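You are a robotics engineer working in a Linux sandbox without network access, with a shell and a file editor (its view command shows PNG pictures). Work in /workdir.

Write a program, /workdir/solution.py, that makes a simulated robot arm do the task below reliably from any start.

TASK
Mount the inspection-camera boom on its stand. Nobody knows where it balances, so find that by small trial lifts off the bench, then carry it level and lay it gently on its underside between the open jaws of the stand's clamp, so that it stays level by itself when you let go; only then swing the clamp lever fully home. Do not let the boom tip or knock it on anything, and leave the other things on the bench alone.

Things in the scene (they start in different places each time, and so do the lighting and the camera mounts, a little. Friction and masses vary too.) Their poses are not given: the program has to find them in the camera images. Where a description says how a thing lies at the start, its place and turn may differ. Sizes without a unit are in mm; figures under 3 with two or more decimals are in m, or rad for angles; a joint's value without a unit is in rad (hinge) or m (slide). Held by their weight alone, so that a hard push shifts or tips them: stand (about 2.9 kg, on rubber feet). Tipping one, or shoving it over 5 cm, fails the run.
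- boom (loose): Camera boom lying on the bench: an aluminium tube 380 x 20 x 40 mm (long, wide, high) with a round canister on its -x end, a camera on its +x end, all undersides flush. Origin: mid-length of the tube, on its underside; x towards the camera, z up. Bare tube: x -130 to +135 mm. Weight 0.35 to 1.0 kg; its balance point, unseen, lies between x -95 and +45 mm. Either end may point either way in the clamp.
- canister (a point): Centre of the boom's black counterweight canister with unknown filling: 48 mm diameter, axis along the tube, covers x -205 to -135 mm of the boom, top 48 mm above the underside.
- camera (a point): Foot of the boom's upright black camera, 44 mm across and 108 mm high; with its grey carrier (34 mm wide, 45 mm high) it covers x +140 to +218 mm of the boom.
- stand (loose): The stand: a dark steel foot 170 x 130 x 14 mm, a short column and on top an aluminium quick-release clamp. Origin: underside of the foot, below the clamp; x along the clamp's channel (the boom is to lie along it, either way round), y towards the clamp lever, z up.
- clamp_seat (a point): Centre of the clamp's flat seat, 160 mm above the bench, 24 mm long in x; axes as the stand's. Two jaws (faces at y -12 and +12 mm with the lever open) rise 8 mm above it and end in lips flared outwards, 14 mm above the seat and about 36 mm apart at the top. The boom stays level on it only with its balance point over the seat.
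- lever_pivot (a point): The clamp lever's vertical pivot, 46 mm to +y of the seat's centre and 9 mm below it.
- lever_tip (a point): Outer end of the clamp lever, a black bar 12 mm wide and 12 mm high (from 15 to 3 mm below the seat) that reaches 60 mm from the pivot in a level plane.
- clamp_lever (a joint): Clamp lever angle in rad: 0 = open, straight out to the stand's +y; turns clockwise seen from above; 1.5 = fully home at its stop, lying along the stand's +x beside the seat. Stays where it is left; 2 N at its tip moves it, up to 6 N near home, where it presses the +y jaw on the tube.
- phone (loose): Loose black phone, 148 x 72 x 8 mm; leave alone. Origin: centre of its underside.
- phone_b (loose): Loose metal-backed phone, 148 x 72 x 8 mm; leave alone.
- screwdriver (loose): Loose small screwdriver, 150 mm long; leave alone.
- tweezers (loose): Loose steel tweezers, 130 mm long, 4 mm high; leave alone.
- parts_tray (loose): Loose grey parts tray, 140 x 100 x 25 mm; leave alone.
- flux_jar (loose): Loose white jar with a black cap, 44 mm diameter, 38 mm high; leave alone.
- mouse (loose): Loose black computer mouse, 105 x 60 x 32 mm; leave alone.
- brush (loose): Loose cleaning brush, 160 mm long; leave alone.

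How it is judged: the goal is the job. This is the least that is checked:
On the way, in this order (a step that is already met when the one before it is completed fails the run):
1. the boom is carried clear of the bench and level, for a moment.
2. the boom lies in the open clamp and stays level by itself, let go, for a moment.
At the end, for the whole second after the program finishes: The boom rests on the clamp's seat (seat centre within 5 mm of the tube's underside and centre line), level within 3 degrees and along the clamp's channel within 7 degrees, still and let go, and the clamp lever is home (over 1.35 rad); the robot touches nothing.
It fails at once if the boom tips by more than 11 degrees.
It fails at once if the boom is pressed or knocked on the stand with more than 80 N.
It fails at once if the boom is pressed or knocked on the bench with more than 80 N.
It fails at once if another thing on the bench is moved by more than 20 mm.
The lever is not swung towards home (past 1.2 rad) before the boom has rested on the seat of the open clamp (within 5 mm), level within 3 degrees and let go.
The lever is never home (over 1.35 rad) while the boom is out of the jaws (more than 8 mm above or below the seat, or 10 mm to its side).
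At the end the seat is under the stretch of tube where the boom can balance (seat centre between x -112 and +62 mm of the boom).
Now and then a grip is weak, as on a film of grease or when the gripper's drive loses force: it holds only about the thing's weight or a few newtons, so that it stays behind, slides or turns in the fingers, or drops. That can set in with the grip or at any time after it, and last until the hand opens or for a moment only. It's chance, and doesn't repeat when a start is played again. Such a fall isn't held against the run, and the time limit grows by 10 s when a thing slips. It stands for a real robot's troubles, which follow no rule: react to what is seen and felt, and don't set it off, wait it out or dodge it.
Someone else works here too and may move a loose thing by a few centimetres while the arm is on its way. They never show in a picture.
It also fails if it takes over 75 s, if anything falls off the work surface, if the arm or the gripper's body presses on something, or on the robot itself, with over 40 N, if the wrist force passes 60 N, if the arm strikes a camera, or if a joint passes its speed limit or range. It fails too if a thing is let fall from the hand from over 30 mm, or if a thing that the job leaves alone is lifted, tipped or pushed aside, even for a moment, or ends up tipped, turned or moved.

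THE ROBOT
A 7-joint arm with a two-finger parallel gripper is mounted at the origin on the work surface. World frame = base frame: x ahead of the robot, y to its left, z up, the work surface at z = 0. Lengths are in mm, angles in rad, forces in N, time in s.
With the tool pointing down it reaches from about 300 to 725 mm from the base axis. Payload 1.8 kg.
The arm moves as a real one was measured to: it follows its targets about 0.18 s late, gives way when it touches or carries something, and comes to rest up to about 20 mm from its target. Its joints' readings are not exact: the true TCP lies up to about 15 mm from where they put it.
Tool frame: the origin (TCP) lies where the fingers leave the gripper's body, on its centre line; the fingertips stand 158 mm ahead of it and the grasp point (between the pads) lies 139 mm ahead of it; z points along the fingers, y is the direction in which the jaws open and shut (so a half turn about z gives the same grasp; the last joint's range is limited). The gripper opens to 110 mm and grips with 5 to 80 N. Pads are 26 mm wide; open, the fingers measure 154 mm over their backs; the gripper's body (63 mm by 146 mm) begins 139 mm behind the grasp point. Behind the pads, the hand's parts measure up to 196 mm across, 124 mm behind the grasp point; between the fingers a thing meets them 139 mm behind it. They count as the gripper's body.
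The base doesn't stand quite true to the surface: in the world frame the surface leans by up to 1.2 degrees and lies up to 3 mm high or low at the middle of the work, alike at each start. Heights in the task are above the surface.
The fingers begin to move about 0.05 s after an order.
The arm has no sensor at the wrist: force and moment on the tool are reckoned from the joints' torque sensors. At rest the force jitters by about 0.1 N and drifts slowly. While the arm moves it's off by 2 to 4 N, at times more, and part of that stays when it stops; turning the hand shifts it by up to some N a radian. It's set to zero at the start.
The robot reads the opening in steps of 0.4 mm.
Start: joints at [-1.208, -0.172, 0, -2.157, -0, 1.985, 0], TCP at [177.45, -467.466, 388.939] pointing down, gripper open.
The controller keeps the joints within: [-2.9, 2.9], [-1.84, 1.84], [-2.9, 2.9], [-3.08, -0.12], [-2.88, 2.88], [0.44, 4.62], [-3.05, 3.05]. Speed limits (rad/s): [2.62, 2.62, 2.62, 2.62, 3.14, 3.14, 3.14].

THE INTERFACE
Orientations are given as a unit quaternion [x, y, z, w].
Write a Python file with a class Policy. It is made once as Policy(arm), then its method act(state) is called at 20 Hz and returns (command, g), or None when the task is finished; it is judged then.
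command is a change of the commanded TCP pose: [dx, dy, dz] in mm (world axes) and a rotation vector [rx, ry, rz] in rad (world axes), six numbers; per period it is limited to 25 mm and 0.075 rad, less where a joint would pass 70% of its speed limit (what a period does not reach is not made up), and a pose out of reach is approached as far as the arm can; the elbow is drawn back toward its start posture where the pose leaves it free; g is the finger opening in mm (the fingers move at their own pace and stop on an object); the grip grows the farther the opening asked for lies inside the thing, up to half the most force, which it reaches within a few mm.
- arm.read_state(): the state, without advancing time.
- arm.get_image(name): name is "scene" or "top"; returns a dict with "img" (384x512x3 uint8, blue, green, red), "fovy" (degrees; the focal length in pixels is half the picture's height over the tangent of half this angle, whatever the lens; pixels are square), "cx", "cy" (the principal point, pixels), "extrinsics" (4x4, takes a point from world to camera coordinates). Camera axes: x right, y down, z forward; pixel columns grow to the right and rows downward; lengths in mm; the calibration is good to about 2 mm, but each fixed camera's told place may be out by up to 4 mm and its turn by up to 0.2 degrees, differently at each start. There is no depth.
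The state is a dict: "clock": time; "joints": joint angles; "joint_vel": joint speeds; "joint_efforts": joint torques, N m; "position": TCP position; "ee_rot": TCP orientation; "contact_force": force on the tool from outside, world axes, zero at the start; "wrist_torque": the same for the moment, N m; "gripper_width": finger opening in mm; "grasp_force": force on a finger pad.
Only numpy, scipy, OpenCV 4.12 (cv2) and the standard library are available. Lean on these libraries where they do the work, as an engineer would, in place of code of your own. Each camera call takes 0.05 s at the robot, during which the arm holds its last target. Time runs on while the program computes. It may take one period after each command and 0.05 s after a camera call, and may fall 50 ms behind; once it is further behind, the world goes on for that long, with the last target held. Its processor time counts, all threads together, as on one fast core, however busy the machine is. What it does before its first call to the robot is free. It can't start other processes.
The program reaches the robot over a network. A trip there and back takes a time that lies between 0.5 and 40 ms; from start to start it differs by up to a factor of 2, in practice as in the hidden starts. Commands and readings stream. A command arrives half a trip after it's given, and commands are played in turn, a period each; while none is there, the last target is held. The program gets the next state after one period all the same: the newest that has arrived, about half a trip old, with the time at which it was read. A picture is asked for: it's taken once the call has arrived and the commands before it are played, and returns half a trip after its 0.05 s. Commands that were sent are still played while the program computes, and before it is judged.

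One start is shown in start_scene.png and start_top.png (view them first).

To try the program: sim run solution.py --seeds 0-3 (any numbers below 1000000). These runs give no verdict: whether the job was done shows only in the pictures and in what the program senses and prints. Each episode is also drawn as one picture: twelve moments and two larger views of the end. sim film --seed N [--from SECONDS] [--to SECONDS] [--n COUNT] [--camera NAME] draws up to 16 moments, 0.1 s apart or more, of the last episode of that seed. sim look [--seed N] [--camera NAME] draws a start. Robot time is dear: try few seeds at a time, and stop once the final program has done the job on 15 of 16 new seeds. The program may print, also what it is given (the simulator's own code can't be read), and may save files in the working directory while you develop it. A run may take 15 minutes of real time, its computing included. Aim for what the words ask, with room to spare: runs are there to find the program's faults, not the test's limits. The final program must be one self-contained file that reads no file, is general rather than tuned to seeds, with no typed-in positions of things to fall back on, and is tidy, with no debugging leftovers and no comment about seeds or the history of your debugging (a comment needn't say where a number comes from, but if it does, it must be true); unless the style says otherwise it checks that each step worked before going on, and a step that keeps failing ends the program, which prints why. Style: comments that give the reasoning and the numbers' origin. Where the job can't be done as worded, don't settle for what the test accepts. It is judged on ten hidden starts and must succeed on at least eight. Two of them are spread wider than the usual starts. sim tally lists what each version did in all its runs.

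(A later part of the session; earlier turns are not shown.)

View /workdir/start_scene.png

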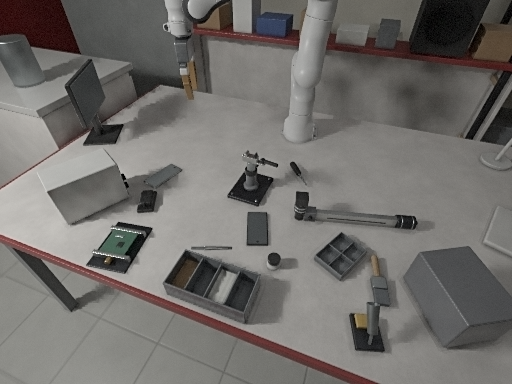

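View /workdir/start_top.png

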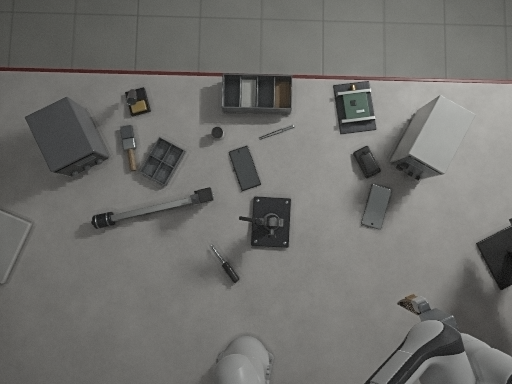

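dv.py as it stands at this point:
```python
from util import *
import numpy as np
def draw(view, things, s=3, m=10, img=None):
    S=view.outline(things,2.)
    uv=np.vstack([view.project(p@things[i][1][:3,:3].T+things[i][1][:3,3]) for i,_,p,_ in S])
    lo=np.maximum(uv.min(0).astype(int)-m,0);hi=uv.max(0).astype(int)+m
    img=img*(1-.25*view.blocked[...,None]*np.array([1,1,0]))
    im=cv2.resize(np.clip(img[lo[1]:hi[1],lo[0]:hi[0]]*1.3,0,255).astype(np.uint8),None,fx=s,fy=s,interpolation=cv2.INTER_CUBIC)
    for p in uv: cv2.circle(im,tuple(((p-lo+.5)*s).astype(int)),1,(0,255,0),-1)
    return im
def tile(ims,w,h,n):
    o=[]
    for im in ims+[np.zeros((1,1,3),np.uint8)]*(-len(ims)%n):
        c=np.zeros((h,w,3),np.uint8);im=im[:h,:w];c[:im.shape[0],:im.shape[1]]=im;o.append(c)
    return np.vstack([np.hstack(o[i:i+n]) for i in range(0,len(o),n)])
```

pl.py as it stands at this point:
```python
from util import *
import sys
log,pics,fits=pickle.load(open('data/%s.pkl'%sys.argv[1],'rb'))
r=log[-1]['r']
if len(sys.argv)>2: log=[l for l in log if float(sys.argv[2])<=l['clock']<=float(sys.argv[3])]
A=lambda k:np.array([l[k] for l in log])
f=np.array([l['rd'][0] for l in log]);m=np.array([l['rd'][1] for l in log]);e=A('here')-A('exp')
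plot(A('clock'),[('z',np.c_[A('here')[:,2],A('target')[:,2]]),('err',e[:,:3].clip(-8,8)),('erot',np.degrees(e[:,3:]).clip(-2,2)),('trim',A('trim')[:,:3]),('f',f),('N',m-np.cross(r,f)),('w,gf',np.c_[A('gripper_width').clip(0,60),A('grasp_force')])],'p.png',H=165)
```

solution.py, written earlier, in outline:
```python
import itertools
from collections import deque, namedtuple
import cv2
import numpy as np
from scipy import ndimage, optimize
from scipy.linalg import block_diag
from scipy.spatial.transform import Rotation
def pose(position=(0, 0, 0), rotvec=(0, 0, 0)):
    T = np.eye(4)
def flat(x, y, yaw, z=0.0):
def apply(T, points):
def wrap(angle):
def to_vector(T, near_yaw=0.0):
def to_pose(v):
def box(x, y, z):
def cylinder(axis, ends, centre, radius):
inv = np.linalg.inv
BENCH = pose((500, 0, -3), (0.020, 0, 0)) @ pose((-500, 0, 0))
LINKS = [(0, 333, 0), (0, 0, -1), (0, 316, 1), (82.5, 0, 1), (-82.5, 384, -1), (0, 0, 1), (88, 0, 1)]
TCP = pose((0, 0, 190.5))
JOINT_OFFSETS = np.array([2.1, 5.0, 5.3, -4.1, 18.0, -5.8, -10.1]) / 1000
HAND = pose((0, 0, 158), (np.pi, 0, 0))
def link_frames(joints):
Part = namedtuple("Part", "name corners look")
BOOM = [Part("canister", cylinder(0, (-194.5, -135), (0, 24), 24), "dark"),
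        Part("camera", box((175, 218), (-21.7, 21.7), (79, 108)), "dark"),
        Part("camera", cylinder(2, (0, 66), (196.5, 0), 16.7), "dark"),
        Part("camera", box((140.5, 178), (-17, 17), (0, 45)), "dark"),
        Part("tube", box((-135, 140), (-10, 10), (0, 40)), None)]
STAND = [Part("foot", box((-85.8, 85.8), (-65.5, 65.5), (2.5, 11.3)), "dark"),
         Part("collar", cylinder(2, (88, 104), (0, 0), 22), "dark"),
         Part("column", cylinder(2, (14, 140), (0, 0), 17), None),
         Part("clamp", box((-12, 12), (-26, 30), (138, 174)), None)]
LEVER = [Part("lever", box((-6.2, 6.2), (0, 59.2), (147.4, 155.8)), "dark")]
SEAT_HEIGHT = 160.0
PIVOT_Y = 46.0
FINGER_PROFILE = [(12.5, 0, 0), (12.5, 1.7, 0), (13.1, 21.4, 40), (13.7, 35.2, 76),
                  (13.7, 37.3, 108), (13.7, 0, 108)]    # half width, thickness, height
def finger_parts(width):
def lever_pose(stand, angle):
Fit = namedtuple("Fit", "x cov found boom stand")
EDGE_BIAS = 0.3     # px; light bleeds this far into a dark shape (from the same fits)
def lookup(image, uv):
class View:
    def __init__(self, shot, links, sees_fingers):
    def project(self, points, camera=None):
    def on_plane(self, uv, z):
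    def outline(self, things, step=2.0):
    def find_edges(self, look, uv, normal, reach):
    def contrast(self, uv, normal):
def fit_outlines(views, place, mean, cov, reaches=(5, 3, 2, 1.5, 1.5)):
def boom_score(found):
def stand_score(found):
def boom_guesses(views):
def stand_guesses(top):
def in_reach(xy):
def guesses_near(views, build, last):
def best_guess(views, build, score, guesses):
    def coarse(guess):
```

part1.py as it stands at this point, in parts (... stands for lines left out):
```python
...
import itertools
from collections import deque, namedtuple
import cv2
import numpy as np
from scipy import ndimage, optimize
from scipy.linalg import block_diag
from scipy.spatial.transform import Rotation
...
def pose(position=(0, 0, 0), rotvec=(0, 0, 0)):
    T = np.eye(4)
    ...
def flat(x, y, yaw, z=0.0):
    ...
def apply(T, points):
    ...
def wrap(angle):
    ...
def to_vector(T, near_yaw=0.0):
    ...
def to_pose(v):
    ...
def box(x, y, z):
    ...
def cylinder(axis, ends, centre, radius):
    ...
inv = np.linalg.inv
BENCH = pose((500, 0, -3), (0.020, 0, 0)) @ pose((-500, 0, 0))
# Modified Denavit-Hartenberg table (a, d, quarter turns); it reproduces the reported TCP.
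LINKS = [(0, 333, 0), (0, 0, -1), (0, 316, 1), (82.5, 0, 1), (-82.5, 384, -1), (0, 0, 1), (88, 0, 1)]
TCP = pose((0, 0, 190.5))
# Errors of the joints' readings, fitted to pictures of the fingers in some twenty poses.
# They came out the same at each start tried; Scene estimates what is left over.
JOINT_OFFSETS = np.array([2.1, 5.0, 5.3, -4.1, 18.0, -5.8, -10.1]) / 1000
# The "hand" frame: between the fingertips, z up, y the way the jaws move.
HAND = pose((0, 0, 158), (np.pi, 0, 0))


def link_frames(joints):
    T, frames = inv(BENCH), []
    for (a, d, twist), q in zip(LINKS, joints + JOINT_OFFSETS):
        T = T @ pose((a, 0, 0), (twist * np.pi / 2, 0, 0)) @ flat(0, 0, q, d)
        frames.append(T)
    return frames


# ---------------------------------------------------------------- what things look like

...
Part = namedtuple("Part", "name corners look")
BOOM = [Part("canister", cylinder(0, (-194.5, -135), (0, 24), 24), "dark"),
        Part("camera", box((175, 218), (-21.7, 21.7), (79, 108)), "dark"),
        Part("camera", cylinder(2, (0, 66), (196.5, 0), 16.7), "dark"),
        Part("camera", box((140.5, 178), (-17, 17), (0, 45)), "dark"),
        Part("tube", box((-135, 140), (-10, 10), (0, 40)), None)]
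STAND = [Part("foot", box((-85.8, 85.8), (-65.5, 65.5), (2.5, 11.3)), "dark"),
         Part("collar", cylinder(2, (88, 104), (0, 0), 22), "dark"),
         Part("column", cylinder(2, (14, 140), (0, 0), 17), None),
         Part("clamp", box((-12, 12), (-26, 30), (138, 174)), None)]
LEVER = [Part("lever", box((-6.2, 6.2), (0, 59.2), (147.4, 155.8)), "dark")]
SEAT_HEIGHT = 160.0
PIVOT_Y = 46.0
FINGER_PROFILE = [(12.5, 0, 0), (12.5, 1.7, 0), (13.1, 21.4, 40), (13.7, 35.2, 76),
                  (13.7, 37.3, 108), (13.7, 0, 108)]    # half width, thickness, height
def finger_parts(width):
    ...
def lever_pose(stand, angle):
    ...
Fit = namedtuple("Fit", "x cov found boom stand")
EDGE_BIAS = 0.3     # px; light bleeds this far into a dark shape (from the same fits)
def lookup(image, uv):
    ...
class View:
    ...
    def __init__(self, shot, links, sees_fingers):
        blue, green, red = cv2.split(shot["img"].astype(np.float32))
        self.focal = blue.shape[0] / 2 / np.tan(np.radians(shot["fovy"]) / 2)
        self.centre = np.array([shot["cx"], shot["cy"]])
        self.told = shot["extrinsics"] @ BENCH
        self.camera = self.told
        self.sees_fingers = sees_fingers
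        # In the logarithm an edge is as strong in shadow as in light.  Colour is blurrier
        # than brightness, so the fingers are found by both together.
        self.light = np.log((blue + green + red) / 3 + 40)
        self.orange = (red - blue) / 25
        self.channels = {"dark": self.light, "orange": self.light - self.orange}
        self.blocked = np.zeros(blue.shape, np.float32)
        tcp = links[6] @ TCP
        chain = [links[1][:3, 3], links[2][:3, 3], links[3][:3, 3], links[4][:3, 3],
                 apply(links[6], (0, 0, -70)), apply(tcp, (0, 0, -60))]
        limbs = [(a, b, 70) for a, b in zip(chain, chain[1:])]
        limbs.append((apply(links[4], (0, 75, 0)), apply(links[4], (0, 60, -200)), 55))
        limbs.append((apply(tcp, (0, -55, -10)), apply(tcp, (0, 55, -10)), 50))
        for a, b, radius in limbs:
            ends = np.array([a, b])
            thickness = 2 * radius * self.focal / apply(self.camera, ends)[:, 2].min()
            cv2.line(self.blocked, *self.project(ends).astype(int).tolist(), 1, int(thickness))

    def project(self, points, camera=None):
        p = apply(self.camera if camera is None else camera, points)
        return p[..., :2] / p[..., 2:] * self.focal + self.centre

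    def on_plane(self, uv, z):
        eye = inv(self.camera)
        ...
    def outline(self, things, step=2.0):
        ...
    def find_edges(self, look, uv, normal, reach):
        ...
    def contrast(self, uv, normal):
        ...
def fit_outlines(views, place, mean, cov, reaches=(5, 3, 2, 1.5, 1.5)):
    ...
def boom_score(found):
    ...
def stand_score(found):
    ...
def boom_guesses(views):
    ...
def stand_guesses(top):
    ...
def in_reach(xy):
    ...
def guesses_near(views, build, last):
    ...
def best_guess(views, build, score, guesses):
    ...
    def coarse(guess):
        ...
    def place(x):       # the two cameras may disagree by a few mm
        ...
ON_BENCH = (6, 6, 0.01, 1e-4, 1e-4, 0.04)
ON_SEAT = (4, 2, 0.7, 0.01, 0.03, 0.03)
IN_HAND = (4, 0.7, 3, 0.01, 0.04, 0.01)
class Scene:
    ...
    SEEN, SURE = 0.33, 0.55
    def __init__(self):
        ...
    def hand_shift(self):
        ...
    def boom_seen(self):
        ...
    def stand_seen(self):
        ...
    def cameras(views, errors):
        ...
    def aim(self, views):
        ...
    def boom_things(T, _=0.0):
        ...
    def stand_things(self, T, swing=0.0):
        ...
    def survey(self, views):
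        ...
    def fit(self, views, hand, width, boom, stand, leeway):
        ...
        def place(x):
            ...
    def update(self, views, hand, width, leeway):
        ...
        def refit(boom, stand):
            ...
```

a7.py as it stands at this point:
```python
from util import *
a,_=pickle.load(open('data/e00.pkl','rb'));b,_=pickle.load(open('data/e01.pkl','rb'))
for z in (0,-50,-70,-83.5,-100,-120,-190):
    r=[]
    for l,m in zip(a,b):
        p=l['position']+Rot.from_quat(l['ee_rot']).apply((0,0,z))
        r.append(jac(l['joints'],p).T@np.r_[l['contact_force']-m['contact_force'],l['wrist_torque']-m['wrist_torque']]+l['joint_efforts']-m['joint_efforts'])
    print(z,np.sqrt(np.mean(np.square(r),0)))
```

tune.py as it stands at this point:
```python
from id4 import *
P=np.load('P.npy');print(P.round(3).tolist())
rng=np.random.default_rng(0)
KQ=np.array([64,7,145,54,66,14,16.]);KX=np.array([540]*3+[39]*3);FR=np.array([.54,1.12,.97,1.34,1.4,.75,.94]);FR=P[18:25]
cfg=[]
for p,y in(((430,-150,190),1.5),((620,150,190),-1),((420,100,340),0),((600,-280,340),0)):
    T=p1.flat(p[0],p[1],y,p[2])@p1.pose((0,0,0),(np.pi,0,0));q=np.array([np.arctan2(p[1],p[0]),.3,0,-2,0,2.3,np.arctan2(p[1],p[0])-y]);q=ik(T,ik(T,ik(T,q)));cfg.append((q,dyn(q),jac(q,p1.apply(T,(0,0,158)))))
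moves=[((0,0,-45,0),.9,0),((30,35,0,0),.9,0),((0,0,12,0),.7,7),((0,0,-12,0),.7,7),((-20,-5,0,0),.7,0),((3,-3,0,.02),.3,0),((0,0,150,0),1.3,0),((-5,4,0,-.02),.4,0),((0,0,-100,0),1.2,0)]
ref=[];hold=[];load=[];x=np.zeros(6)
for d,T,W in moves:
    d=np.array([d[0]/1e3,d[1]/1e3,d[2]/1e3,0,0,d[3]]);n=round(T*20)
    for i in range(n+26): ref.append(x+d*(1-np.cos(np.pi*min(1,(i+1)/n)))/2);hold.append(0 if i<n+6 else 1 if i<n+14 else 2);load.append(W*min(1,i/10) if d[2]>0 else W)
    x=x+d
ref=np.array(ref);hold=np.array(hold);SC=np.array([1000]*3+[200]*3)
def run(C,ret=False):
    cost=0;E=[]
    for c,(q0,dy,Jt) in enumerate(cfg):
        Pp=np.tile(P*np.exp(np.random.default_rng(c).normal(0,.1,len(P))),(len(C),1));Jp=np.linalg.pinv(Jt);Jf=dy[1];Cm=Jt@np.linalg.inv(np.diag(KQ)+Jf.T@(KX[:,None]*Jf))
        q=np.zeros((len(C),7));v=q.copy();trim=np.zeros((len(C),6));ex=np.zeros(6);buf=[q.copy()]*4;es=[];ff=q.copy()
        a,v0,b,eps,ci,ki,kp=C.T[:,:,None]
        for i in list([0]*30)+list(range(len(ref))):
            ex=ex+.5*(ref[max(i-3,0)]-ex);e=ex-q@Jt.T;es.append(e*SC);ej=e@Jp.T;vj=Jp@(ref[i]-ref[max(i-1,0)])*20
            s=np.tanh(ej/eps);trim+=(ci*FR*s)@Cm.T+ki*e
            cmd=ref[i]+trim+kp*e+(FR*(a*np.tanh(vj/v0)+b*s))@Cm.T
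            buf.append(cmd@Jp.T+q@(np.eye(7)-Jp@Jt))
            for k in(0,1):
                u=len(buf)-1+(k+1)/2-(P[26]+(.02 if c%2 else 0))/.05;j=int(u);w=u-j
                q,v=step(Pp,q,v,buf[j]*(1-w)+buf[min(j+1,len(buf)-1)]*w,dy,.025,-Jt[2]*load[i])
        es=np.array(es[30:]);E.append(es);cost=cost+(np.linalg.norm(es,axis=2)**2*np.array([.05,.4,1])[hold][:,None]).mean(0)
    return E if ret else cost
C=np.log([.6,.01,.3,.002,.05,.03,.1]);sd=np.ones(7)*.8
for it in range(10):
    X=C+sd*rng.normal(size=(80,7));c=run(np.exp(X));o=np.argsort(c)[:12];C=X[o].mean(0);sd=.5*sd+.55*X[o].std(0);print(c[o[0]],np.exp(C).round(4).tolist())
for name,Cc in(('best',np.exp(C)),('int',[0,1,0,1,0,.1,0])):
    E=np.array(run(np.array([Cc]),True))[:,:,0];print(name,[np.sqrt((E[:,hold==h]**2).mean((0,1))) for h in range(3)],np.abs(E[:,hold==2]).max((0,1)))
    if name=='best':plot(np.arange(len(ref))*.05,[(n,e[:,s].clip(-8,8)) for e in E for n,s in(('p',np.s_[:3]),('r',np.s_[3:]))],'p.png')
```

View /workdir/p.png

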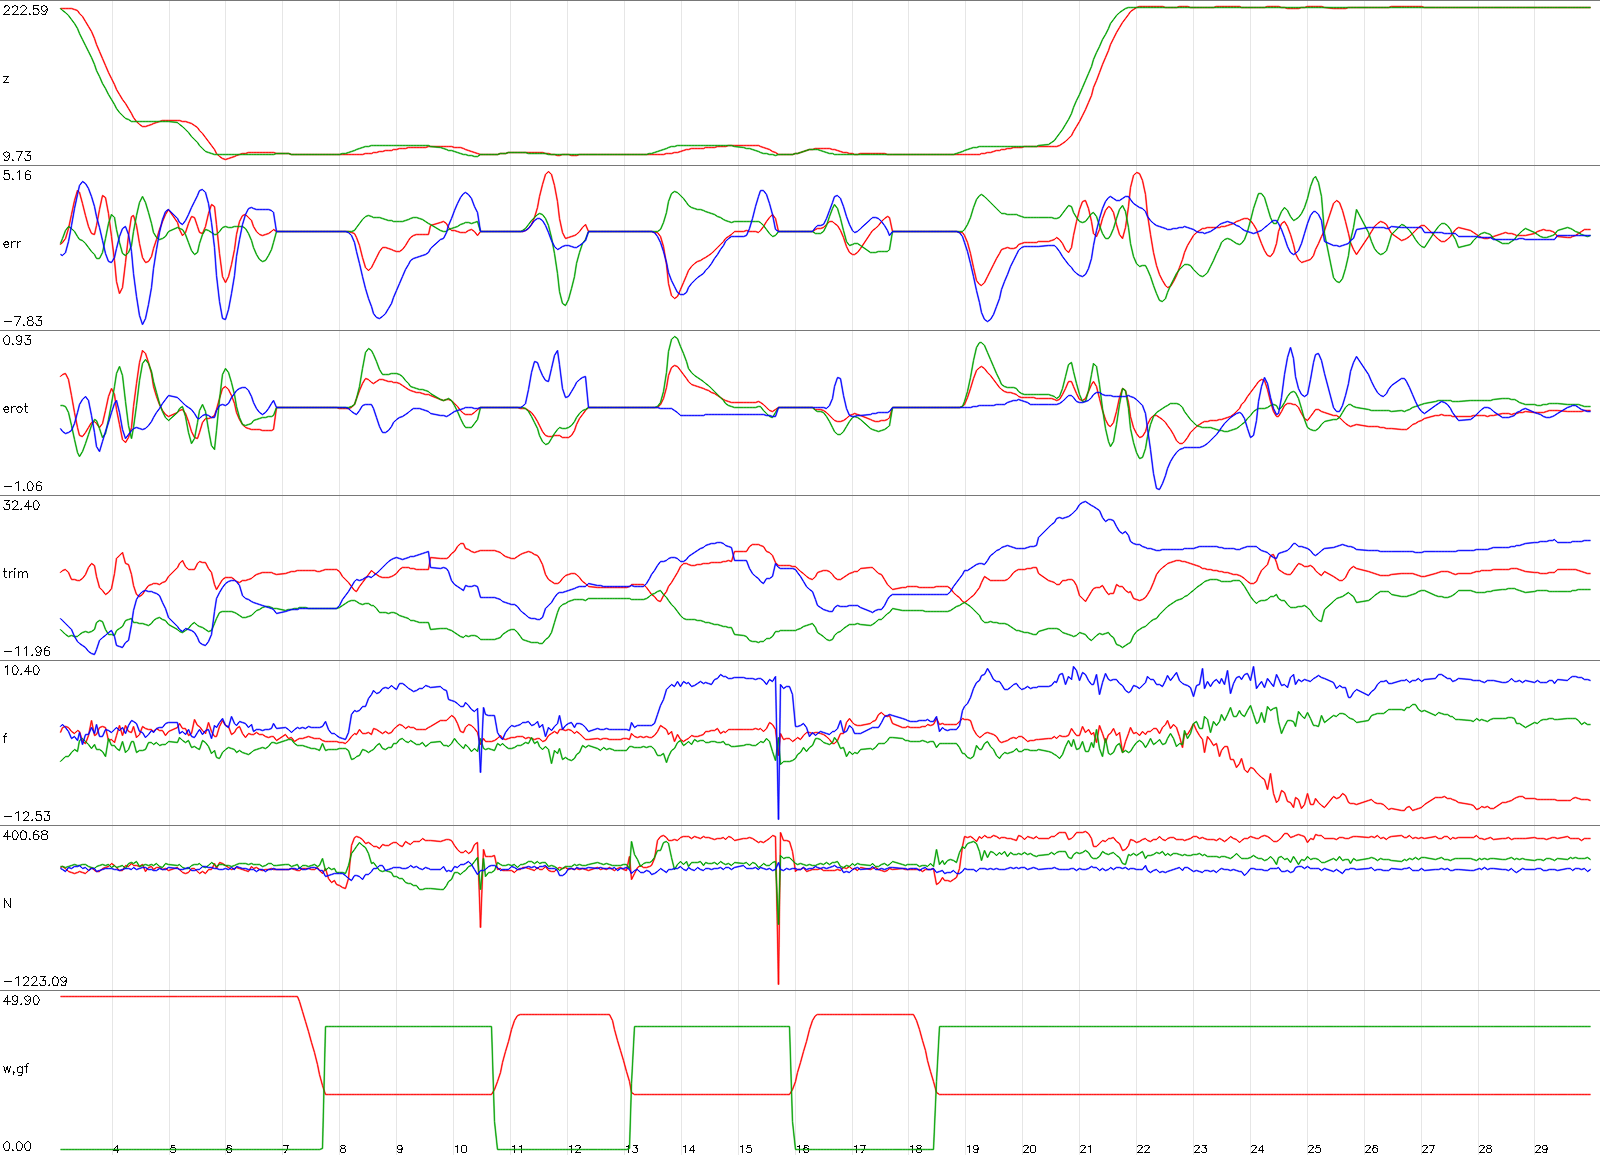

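```bash
cd /workdir; cat > ov.py <<'E'
from dv import *
from solution import *
import sys
ims=[]
for a in sys.argv[1:]:
    n,t=a.split(':');log,pics,fits=pickle.load(open('data/r%02d.pkl'%int(n),'rb'));f=min(fits,key=lambda f:abs(f['t']-float(t)))
    sh=pics[f['pic']-2:f['pic']];L=link_frames(sh[0][2]['joints']);V=[View(s[1],L,s[0]=='scene') for s in sh]
    for v,c in zip(V,Scene.cameras(V,f['errors'])):v.camera=c
    th=[(BOOM,f['boom']),(finger_parts(f['width']),f['hand']),(STAND,f['stand']),(LEVER,lever_pose(f['stand'],f['lever']))]
    print(a,{k:round(float(x),2) for k,x in f['found'].items()})
    for v,s in zip(V,sh):
        c=v.project(f['boom'][:3,3]).astype(int);lo=np.maximum(c-(80,85),0);img=s[1]['img']*(1-.25*v.blocked[...,None]*np.array([1,1,0]))
        im=cv2.resize(np.clip(img[lo[1]:lo[1]+170,lo[0]:lo[0]+160]*1.3,0,255).astype(np.uint8),None,fx=3,fy=3,interpolation=cv2.INTER_CUBIC)
        for i,_,p,_ in v.outline(th):
            for u in v.project(apply(th[i][1],p)):cv2.circle(im,tuple(((u-lo+.5)*3).astype(int)),1,(0,255,0),-1)
        ims.append(im)
cv2.imwrite('z1.png',tile(ims,480,510,4))
E
python3 ov.py 0:26 0:20.3 1:23.3 1:36.3; python3 pl.py r01 19 80
```

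View /workdir/z1.png

View /workdir/p.png

View /workdir/pics/film_31_1.png

```text
0:26 {'canister': 0.95, 'finger': 0.66, 'lever': 0.73, 'foot': 0.92, 'collar': 0.31}
0:20.3 {'finger': 0.17, 'lever': 0.72, 'camera': 0.68, 'foot': 0.9, 'collar': 0.4, 'canister': 0.83}
1:23.3 {'lever': 0.43, 'canister': 0.75, 'finger': 0.77, 'camera': 0.75, 'foot': 0.65, 'collar': 0.18}
1:36.3 {'lever': 0.43, 'canister': 0.15, 'finger': 0.8, 'camera': 0.74, 'foot': 0.67, 'collar': 0.1}
```

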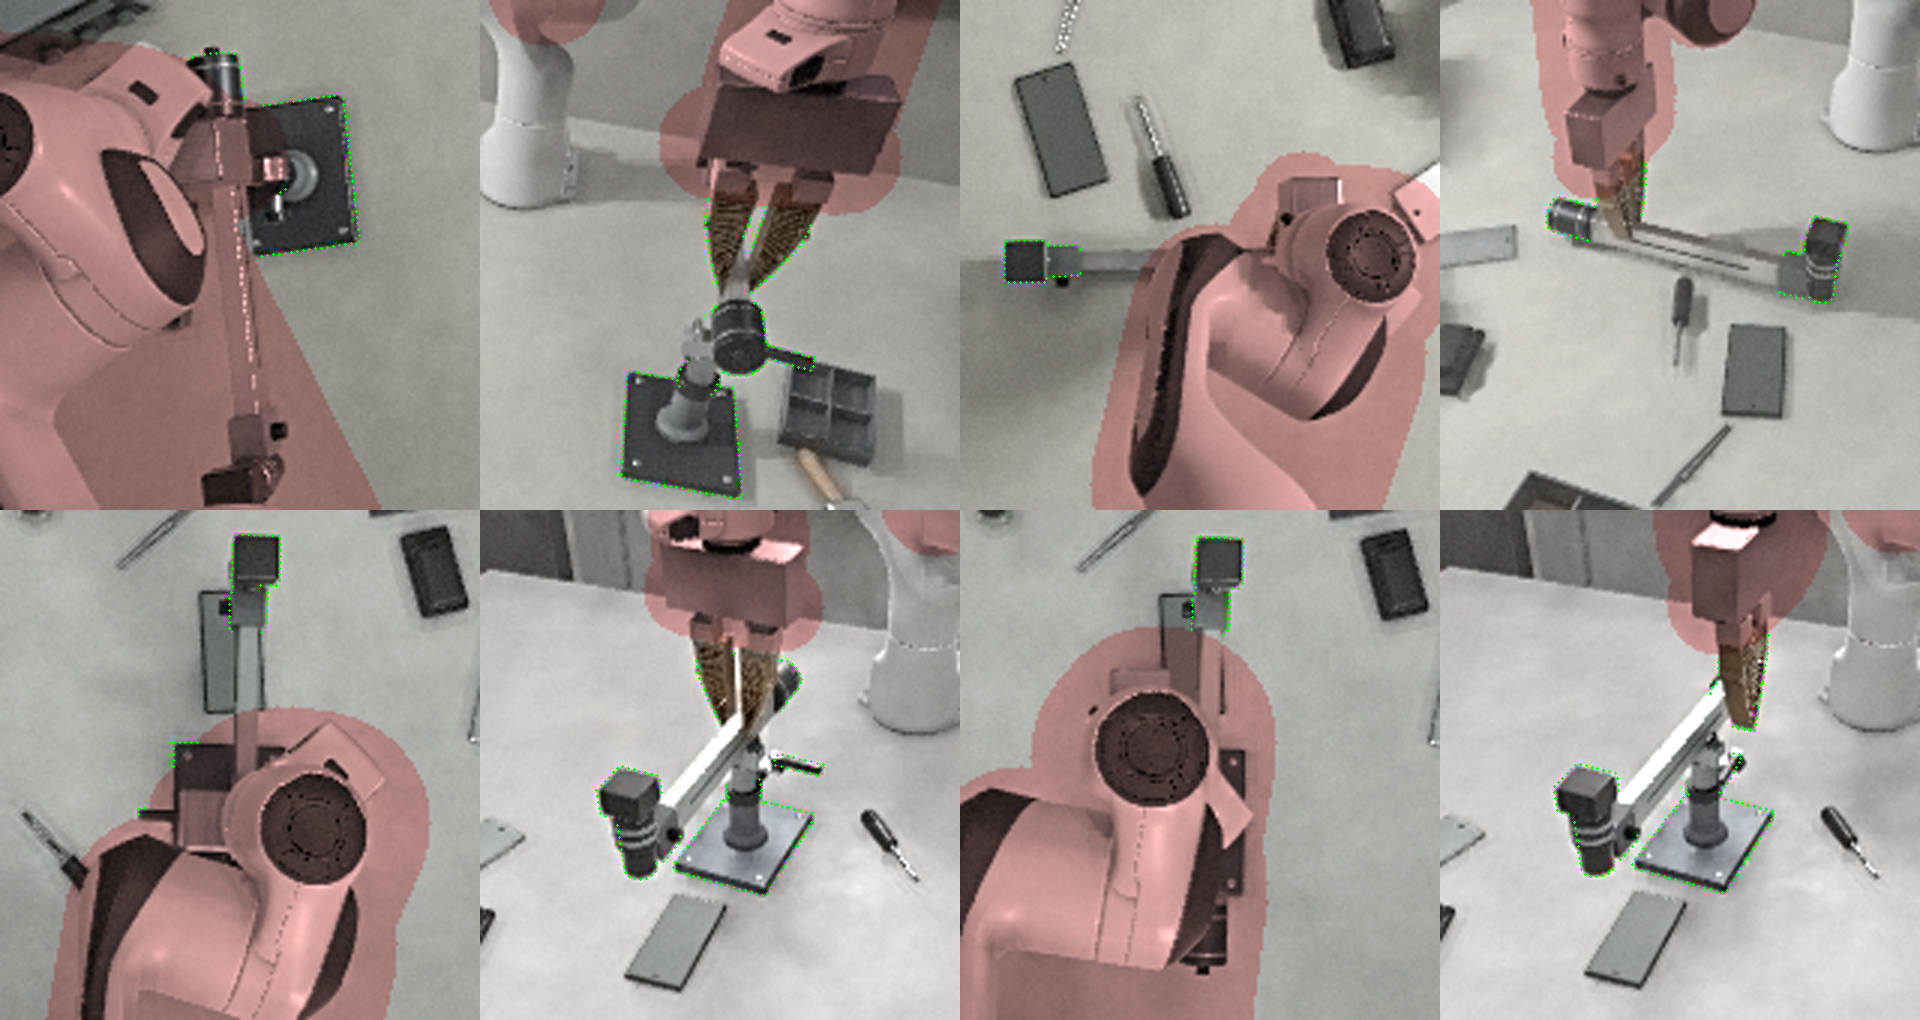

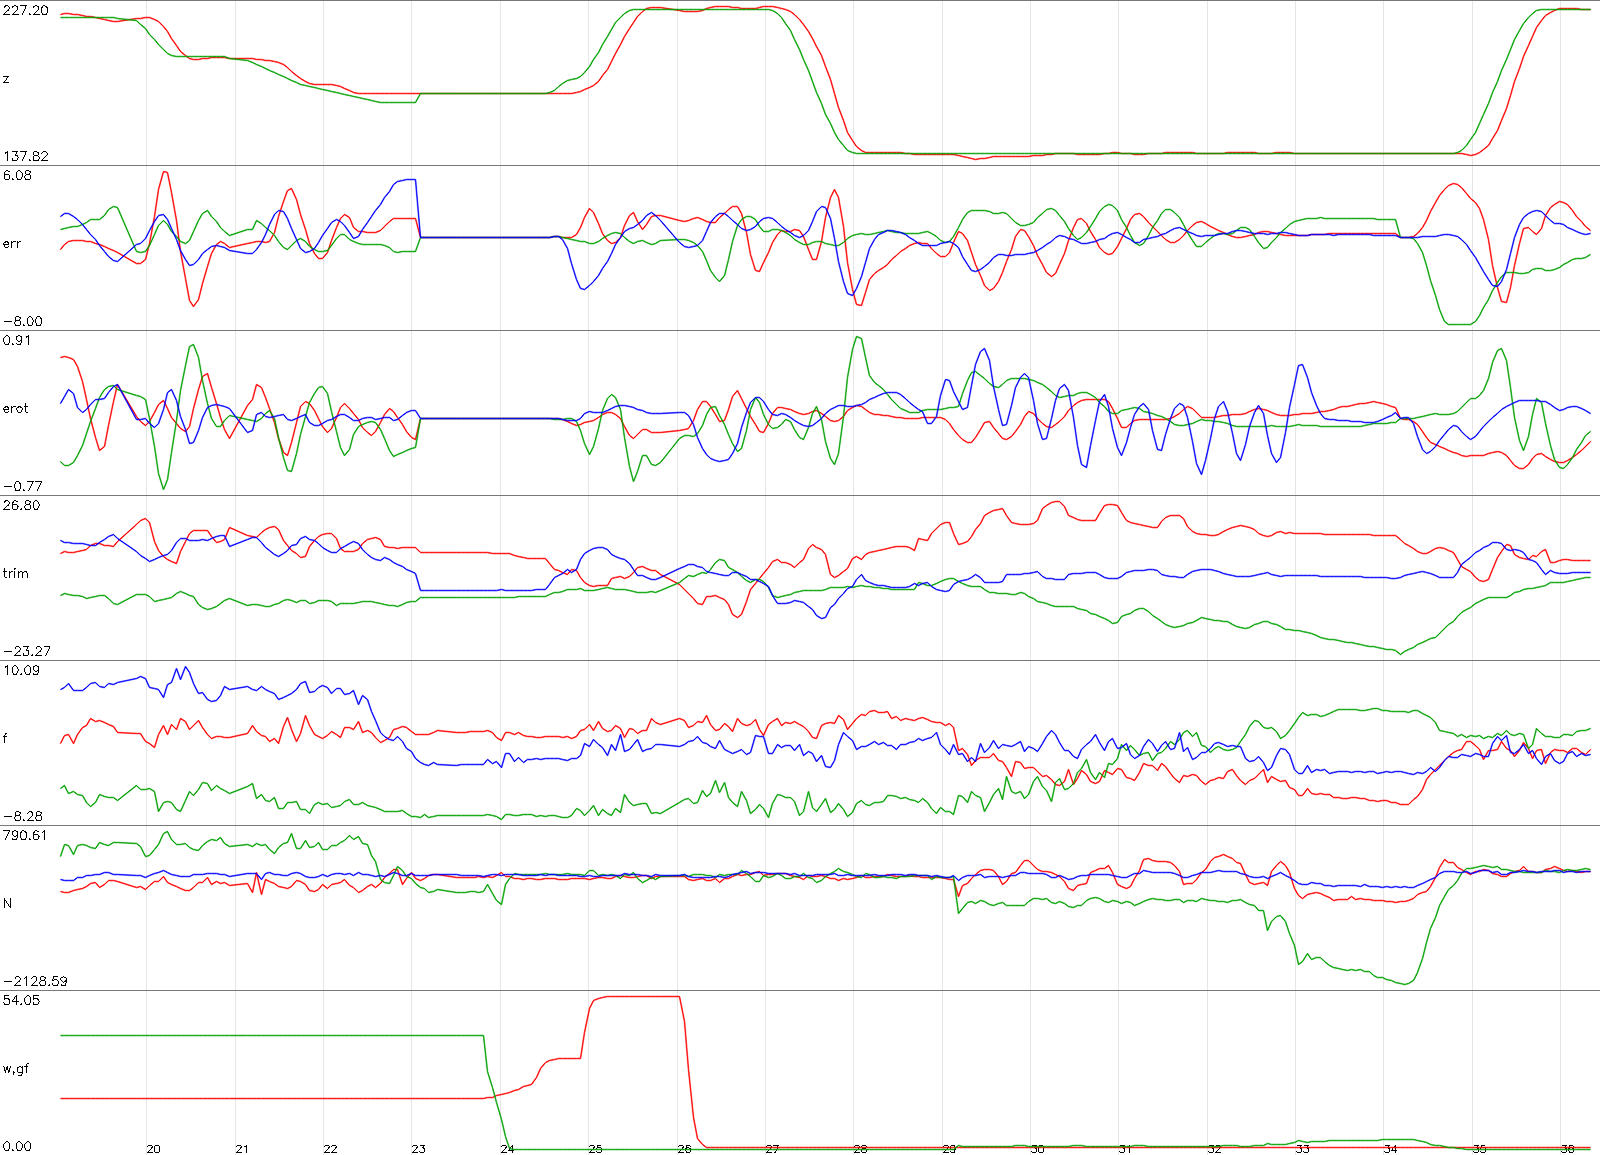

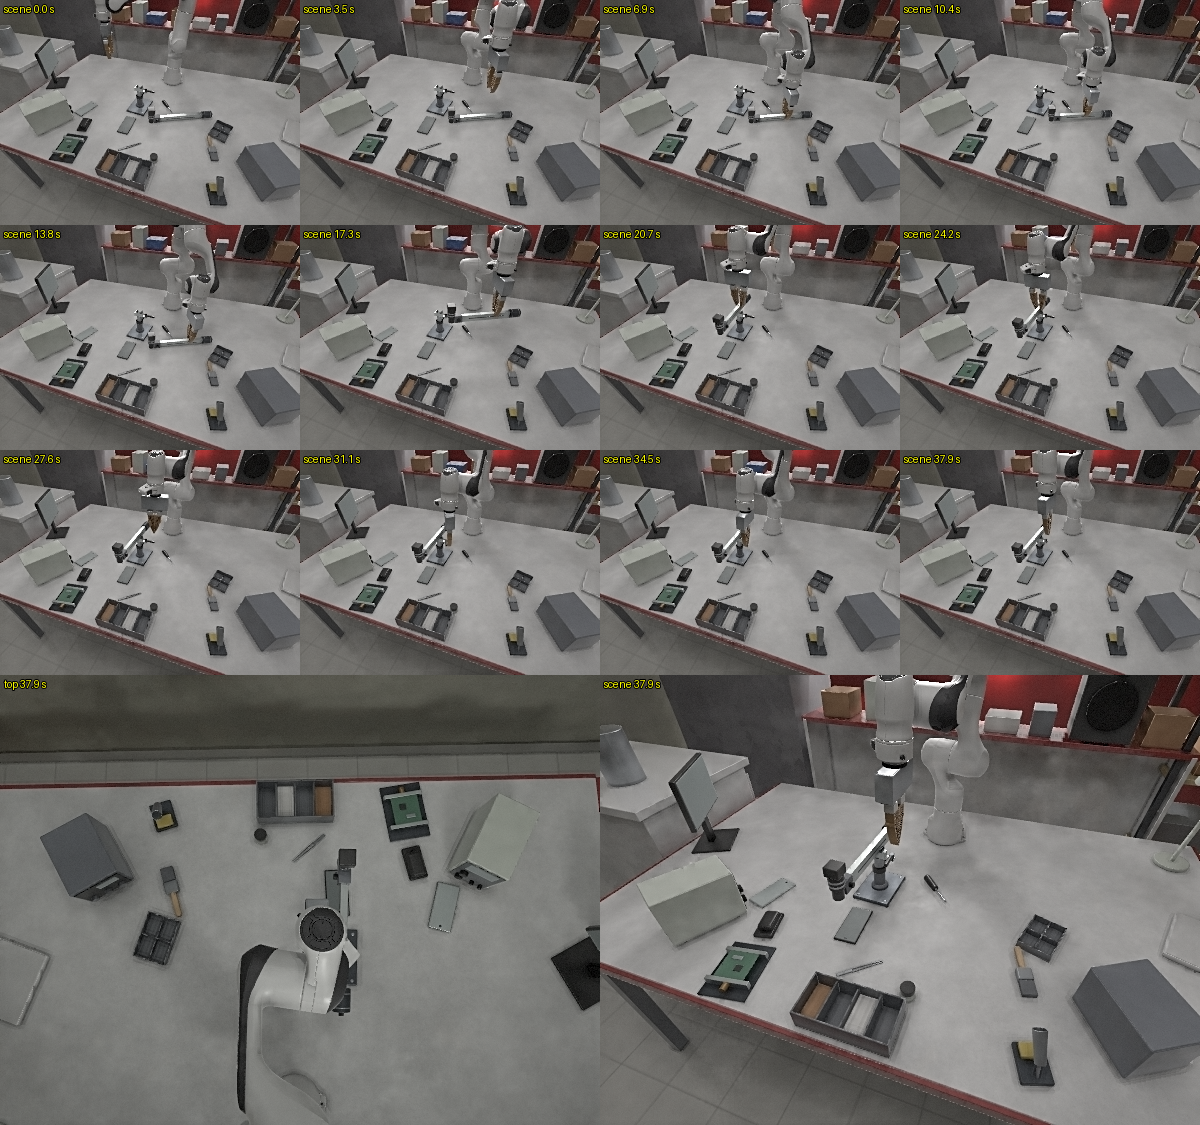

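```bash
cd /workdir; python3 - <<'E'
s=open('part1.py').read()
a=s.index("        tcp = links[6] @ TCP\n");b=s.index("    def project(")
s=s[:a]+'''        for link, a, b, radius in LIMBS:
            centres = apply(links[link], np.linspace(a, b, 8))
            sizes = radius * self.focal / apply(self.camera, centres)[:, 2]
            for uv, size in zip(self.project(centres).astype(int).tolist(), sizes):
                cv2.circle(self.blocked, uv, int(size), 1, -1)

'''+s[b:]
s=s.replace('''HAND = pose((0, 0, 158), (np.pi, 0, 0))
''','''HAND = pose((0, 0, 158), (np.pi, 0, 0))
# The arm's bulk as the cameras see it: (link, one end, other end, radius).
LIMBS = [(2, (0, 0, -316), (0, 0, -60), 68), (3, (0, 0, -60), (0, 0, 60), 66),
         (4, (0, 0, -340), (0, 0, -230), 64), (4, (0, 55, -230), (0, 95, 0), 38),
         (5, (0, 0, -75), (0, 0, 20), 54), (6, (0, 0, -45), (0, 0, 100), 52),
         (6, (0, 0, 85), (42, 42, 85), 40), (6, (0, -50, 160), (0, 50, 160), 46)]
''')
open('part1.py','w').write(s)
E
cat > t10.py <<'E'
from dv import *
from part1 import *
log,pics=pickle.load(open('data/e00.pkl','rb'));ims=[]
for p in pics[1:]:
    v=View(p['top'],link_frames(p['st']['joints']),0);ims.append((p['top']['img']*(1-.25*v.blocked[...,None]*np.array([1,1,0]))).astype(np.uint8))
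log,pics,fits=pickle.load(open('data/r00.pkl','rb'));f=min(fits,key=lambda f:abs(f['t']-20.3));s=pics[f['pic']-1];v=View(s[1],link_frames(s[2]['joints']),1);v.camera=Scene.cameras([v,v],f['errors'])[1]
v.blocked*=0;ims.append(draw(v,[(finger_parts(f['width']),f['hand'])],6,img=s[1]['img']))
cv2.imwrite('z1.png',tile(ims,512,384,3))
E
python3 t10.py
python3 - <<'E'
s=open('/workdir/tune.py').read()
s=s.replace("((0,0,-100,0),1.2,0)]","((0,0,-100,0),1.2,0),((50,-40,0,-1.2),3.5,0),((0,0,-22,0),2,0)]")
s=s.replace("a,v0,b,eps,ci,ki,kp=","a,v0,b,eps,ci,ki,kp,v1=").replace("s=np.tanh(ej/eps);","s=np.tanh(ej/eps)/(1+(v/v1)**2);")
s=s.replace("C=np.log([.6,.01,.3,.002,.05,.03,.1]);sd=np.ones(7)*.8","C=np.log([1,.06,.42,.0015,.022,.11,.33,.03]);sd=np.ones(8)*.5").replace("size=(80,7)","size=(80,8)").replace("[0,1,0,1,0,.1,0]","[1,.06,.42,.0015,.022,.11,.33,99]")
s=s.replace("hold.append(0 if i<n+6 else","hold.append(1 if T>1.5 and i<n+6 else 0 if i<n+6 else").replace("[hold][:,None]).mean(0)","[hold][:,None]).mean(0)+3*((np.diff(es,2,axis=0)**2).sum(2)*(hold[2:,None]>0)).mean(0)*5").replace("range(10)","range(16)")
open('/workdir/tune.py','w').write(s)
E
python3 tune.py | tail -6
```

View /workdir/z1.png

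```text
3.8552651985934094 [1.2601, 0.0976, 0.2468, 0.0023, 0.07, 0.1663, 0.5588, 0.0044]
3.890404342608754 [1.2698, 0.0968, 0.259, 0.0023, 0.0682, 0.1672, 0.5718, 0.0045]
3.974340708353881 [1.2288, 0.0952, 0.2695, 0.0024, 0.073, 0.1689, 0.5695, 0.0045]
3.783873135528044 [1.246, 0.0929, 0.2721, 0.0025, 0.0722, 0.1696, 0.5924, 0.0043]
best [array([1.69, 0.89, 3.  , 0.3 , 0.91, 0.42]), array([0.86, 0.51, 0.89, 0.18, 0.41, 0.51]), array([0.49, 0.27, 0.39, 0.08, 0.2 , 0.15])] [1.67 0.99 1.37 0.25 0.71 0.59]
int [array([1.81, 0.85, 3.22, 0.36, 1.01, 0.56]), array([1.14, 0.84, 1.42, 0.32, 0.53, 0.76]), array([0.67, 0.38, 0.57, 0.18, 0.25, 0.21])] [2.44 1.76 2.   0.87 1.19 0.7 ]
```

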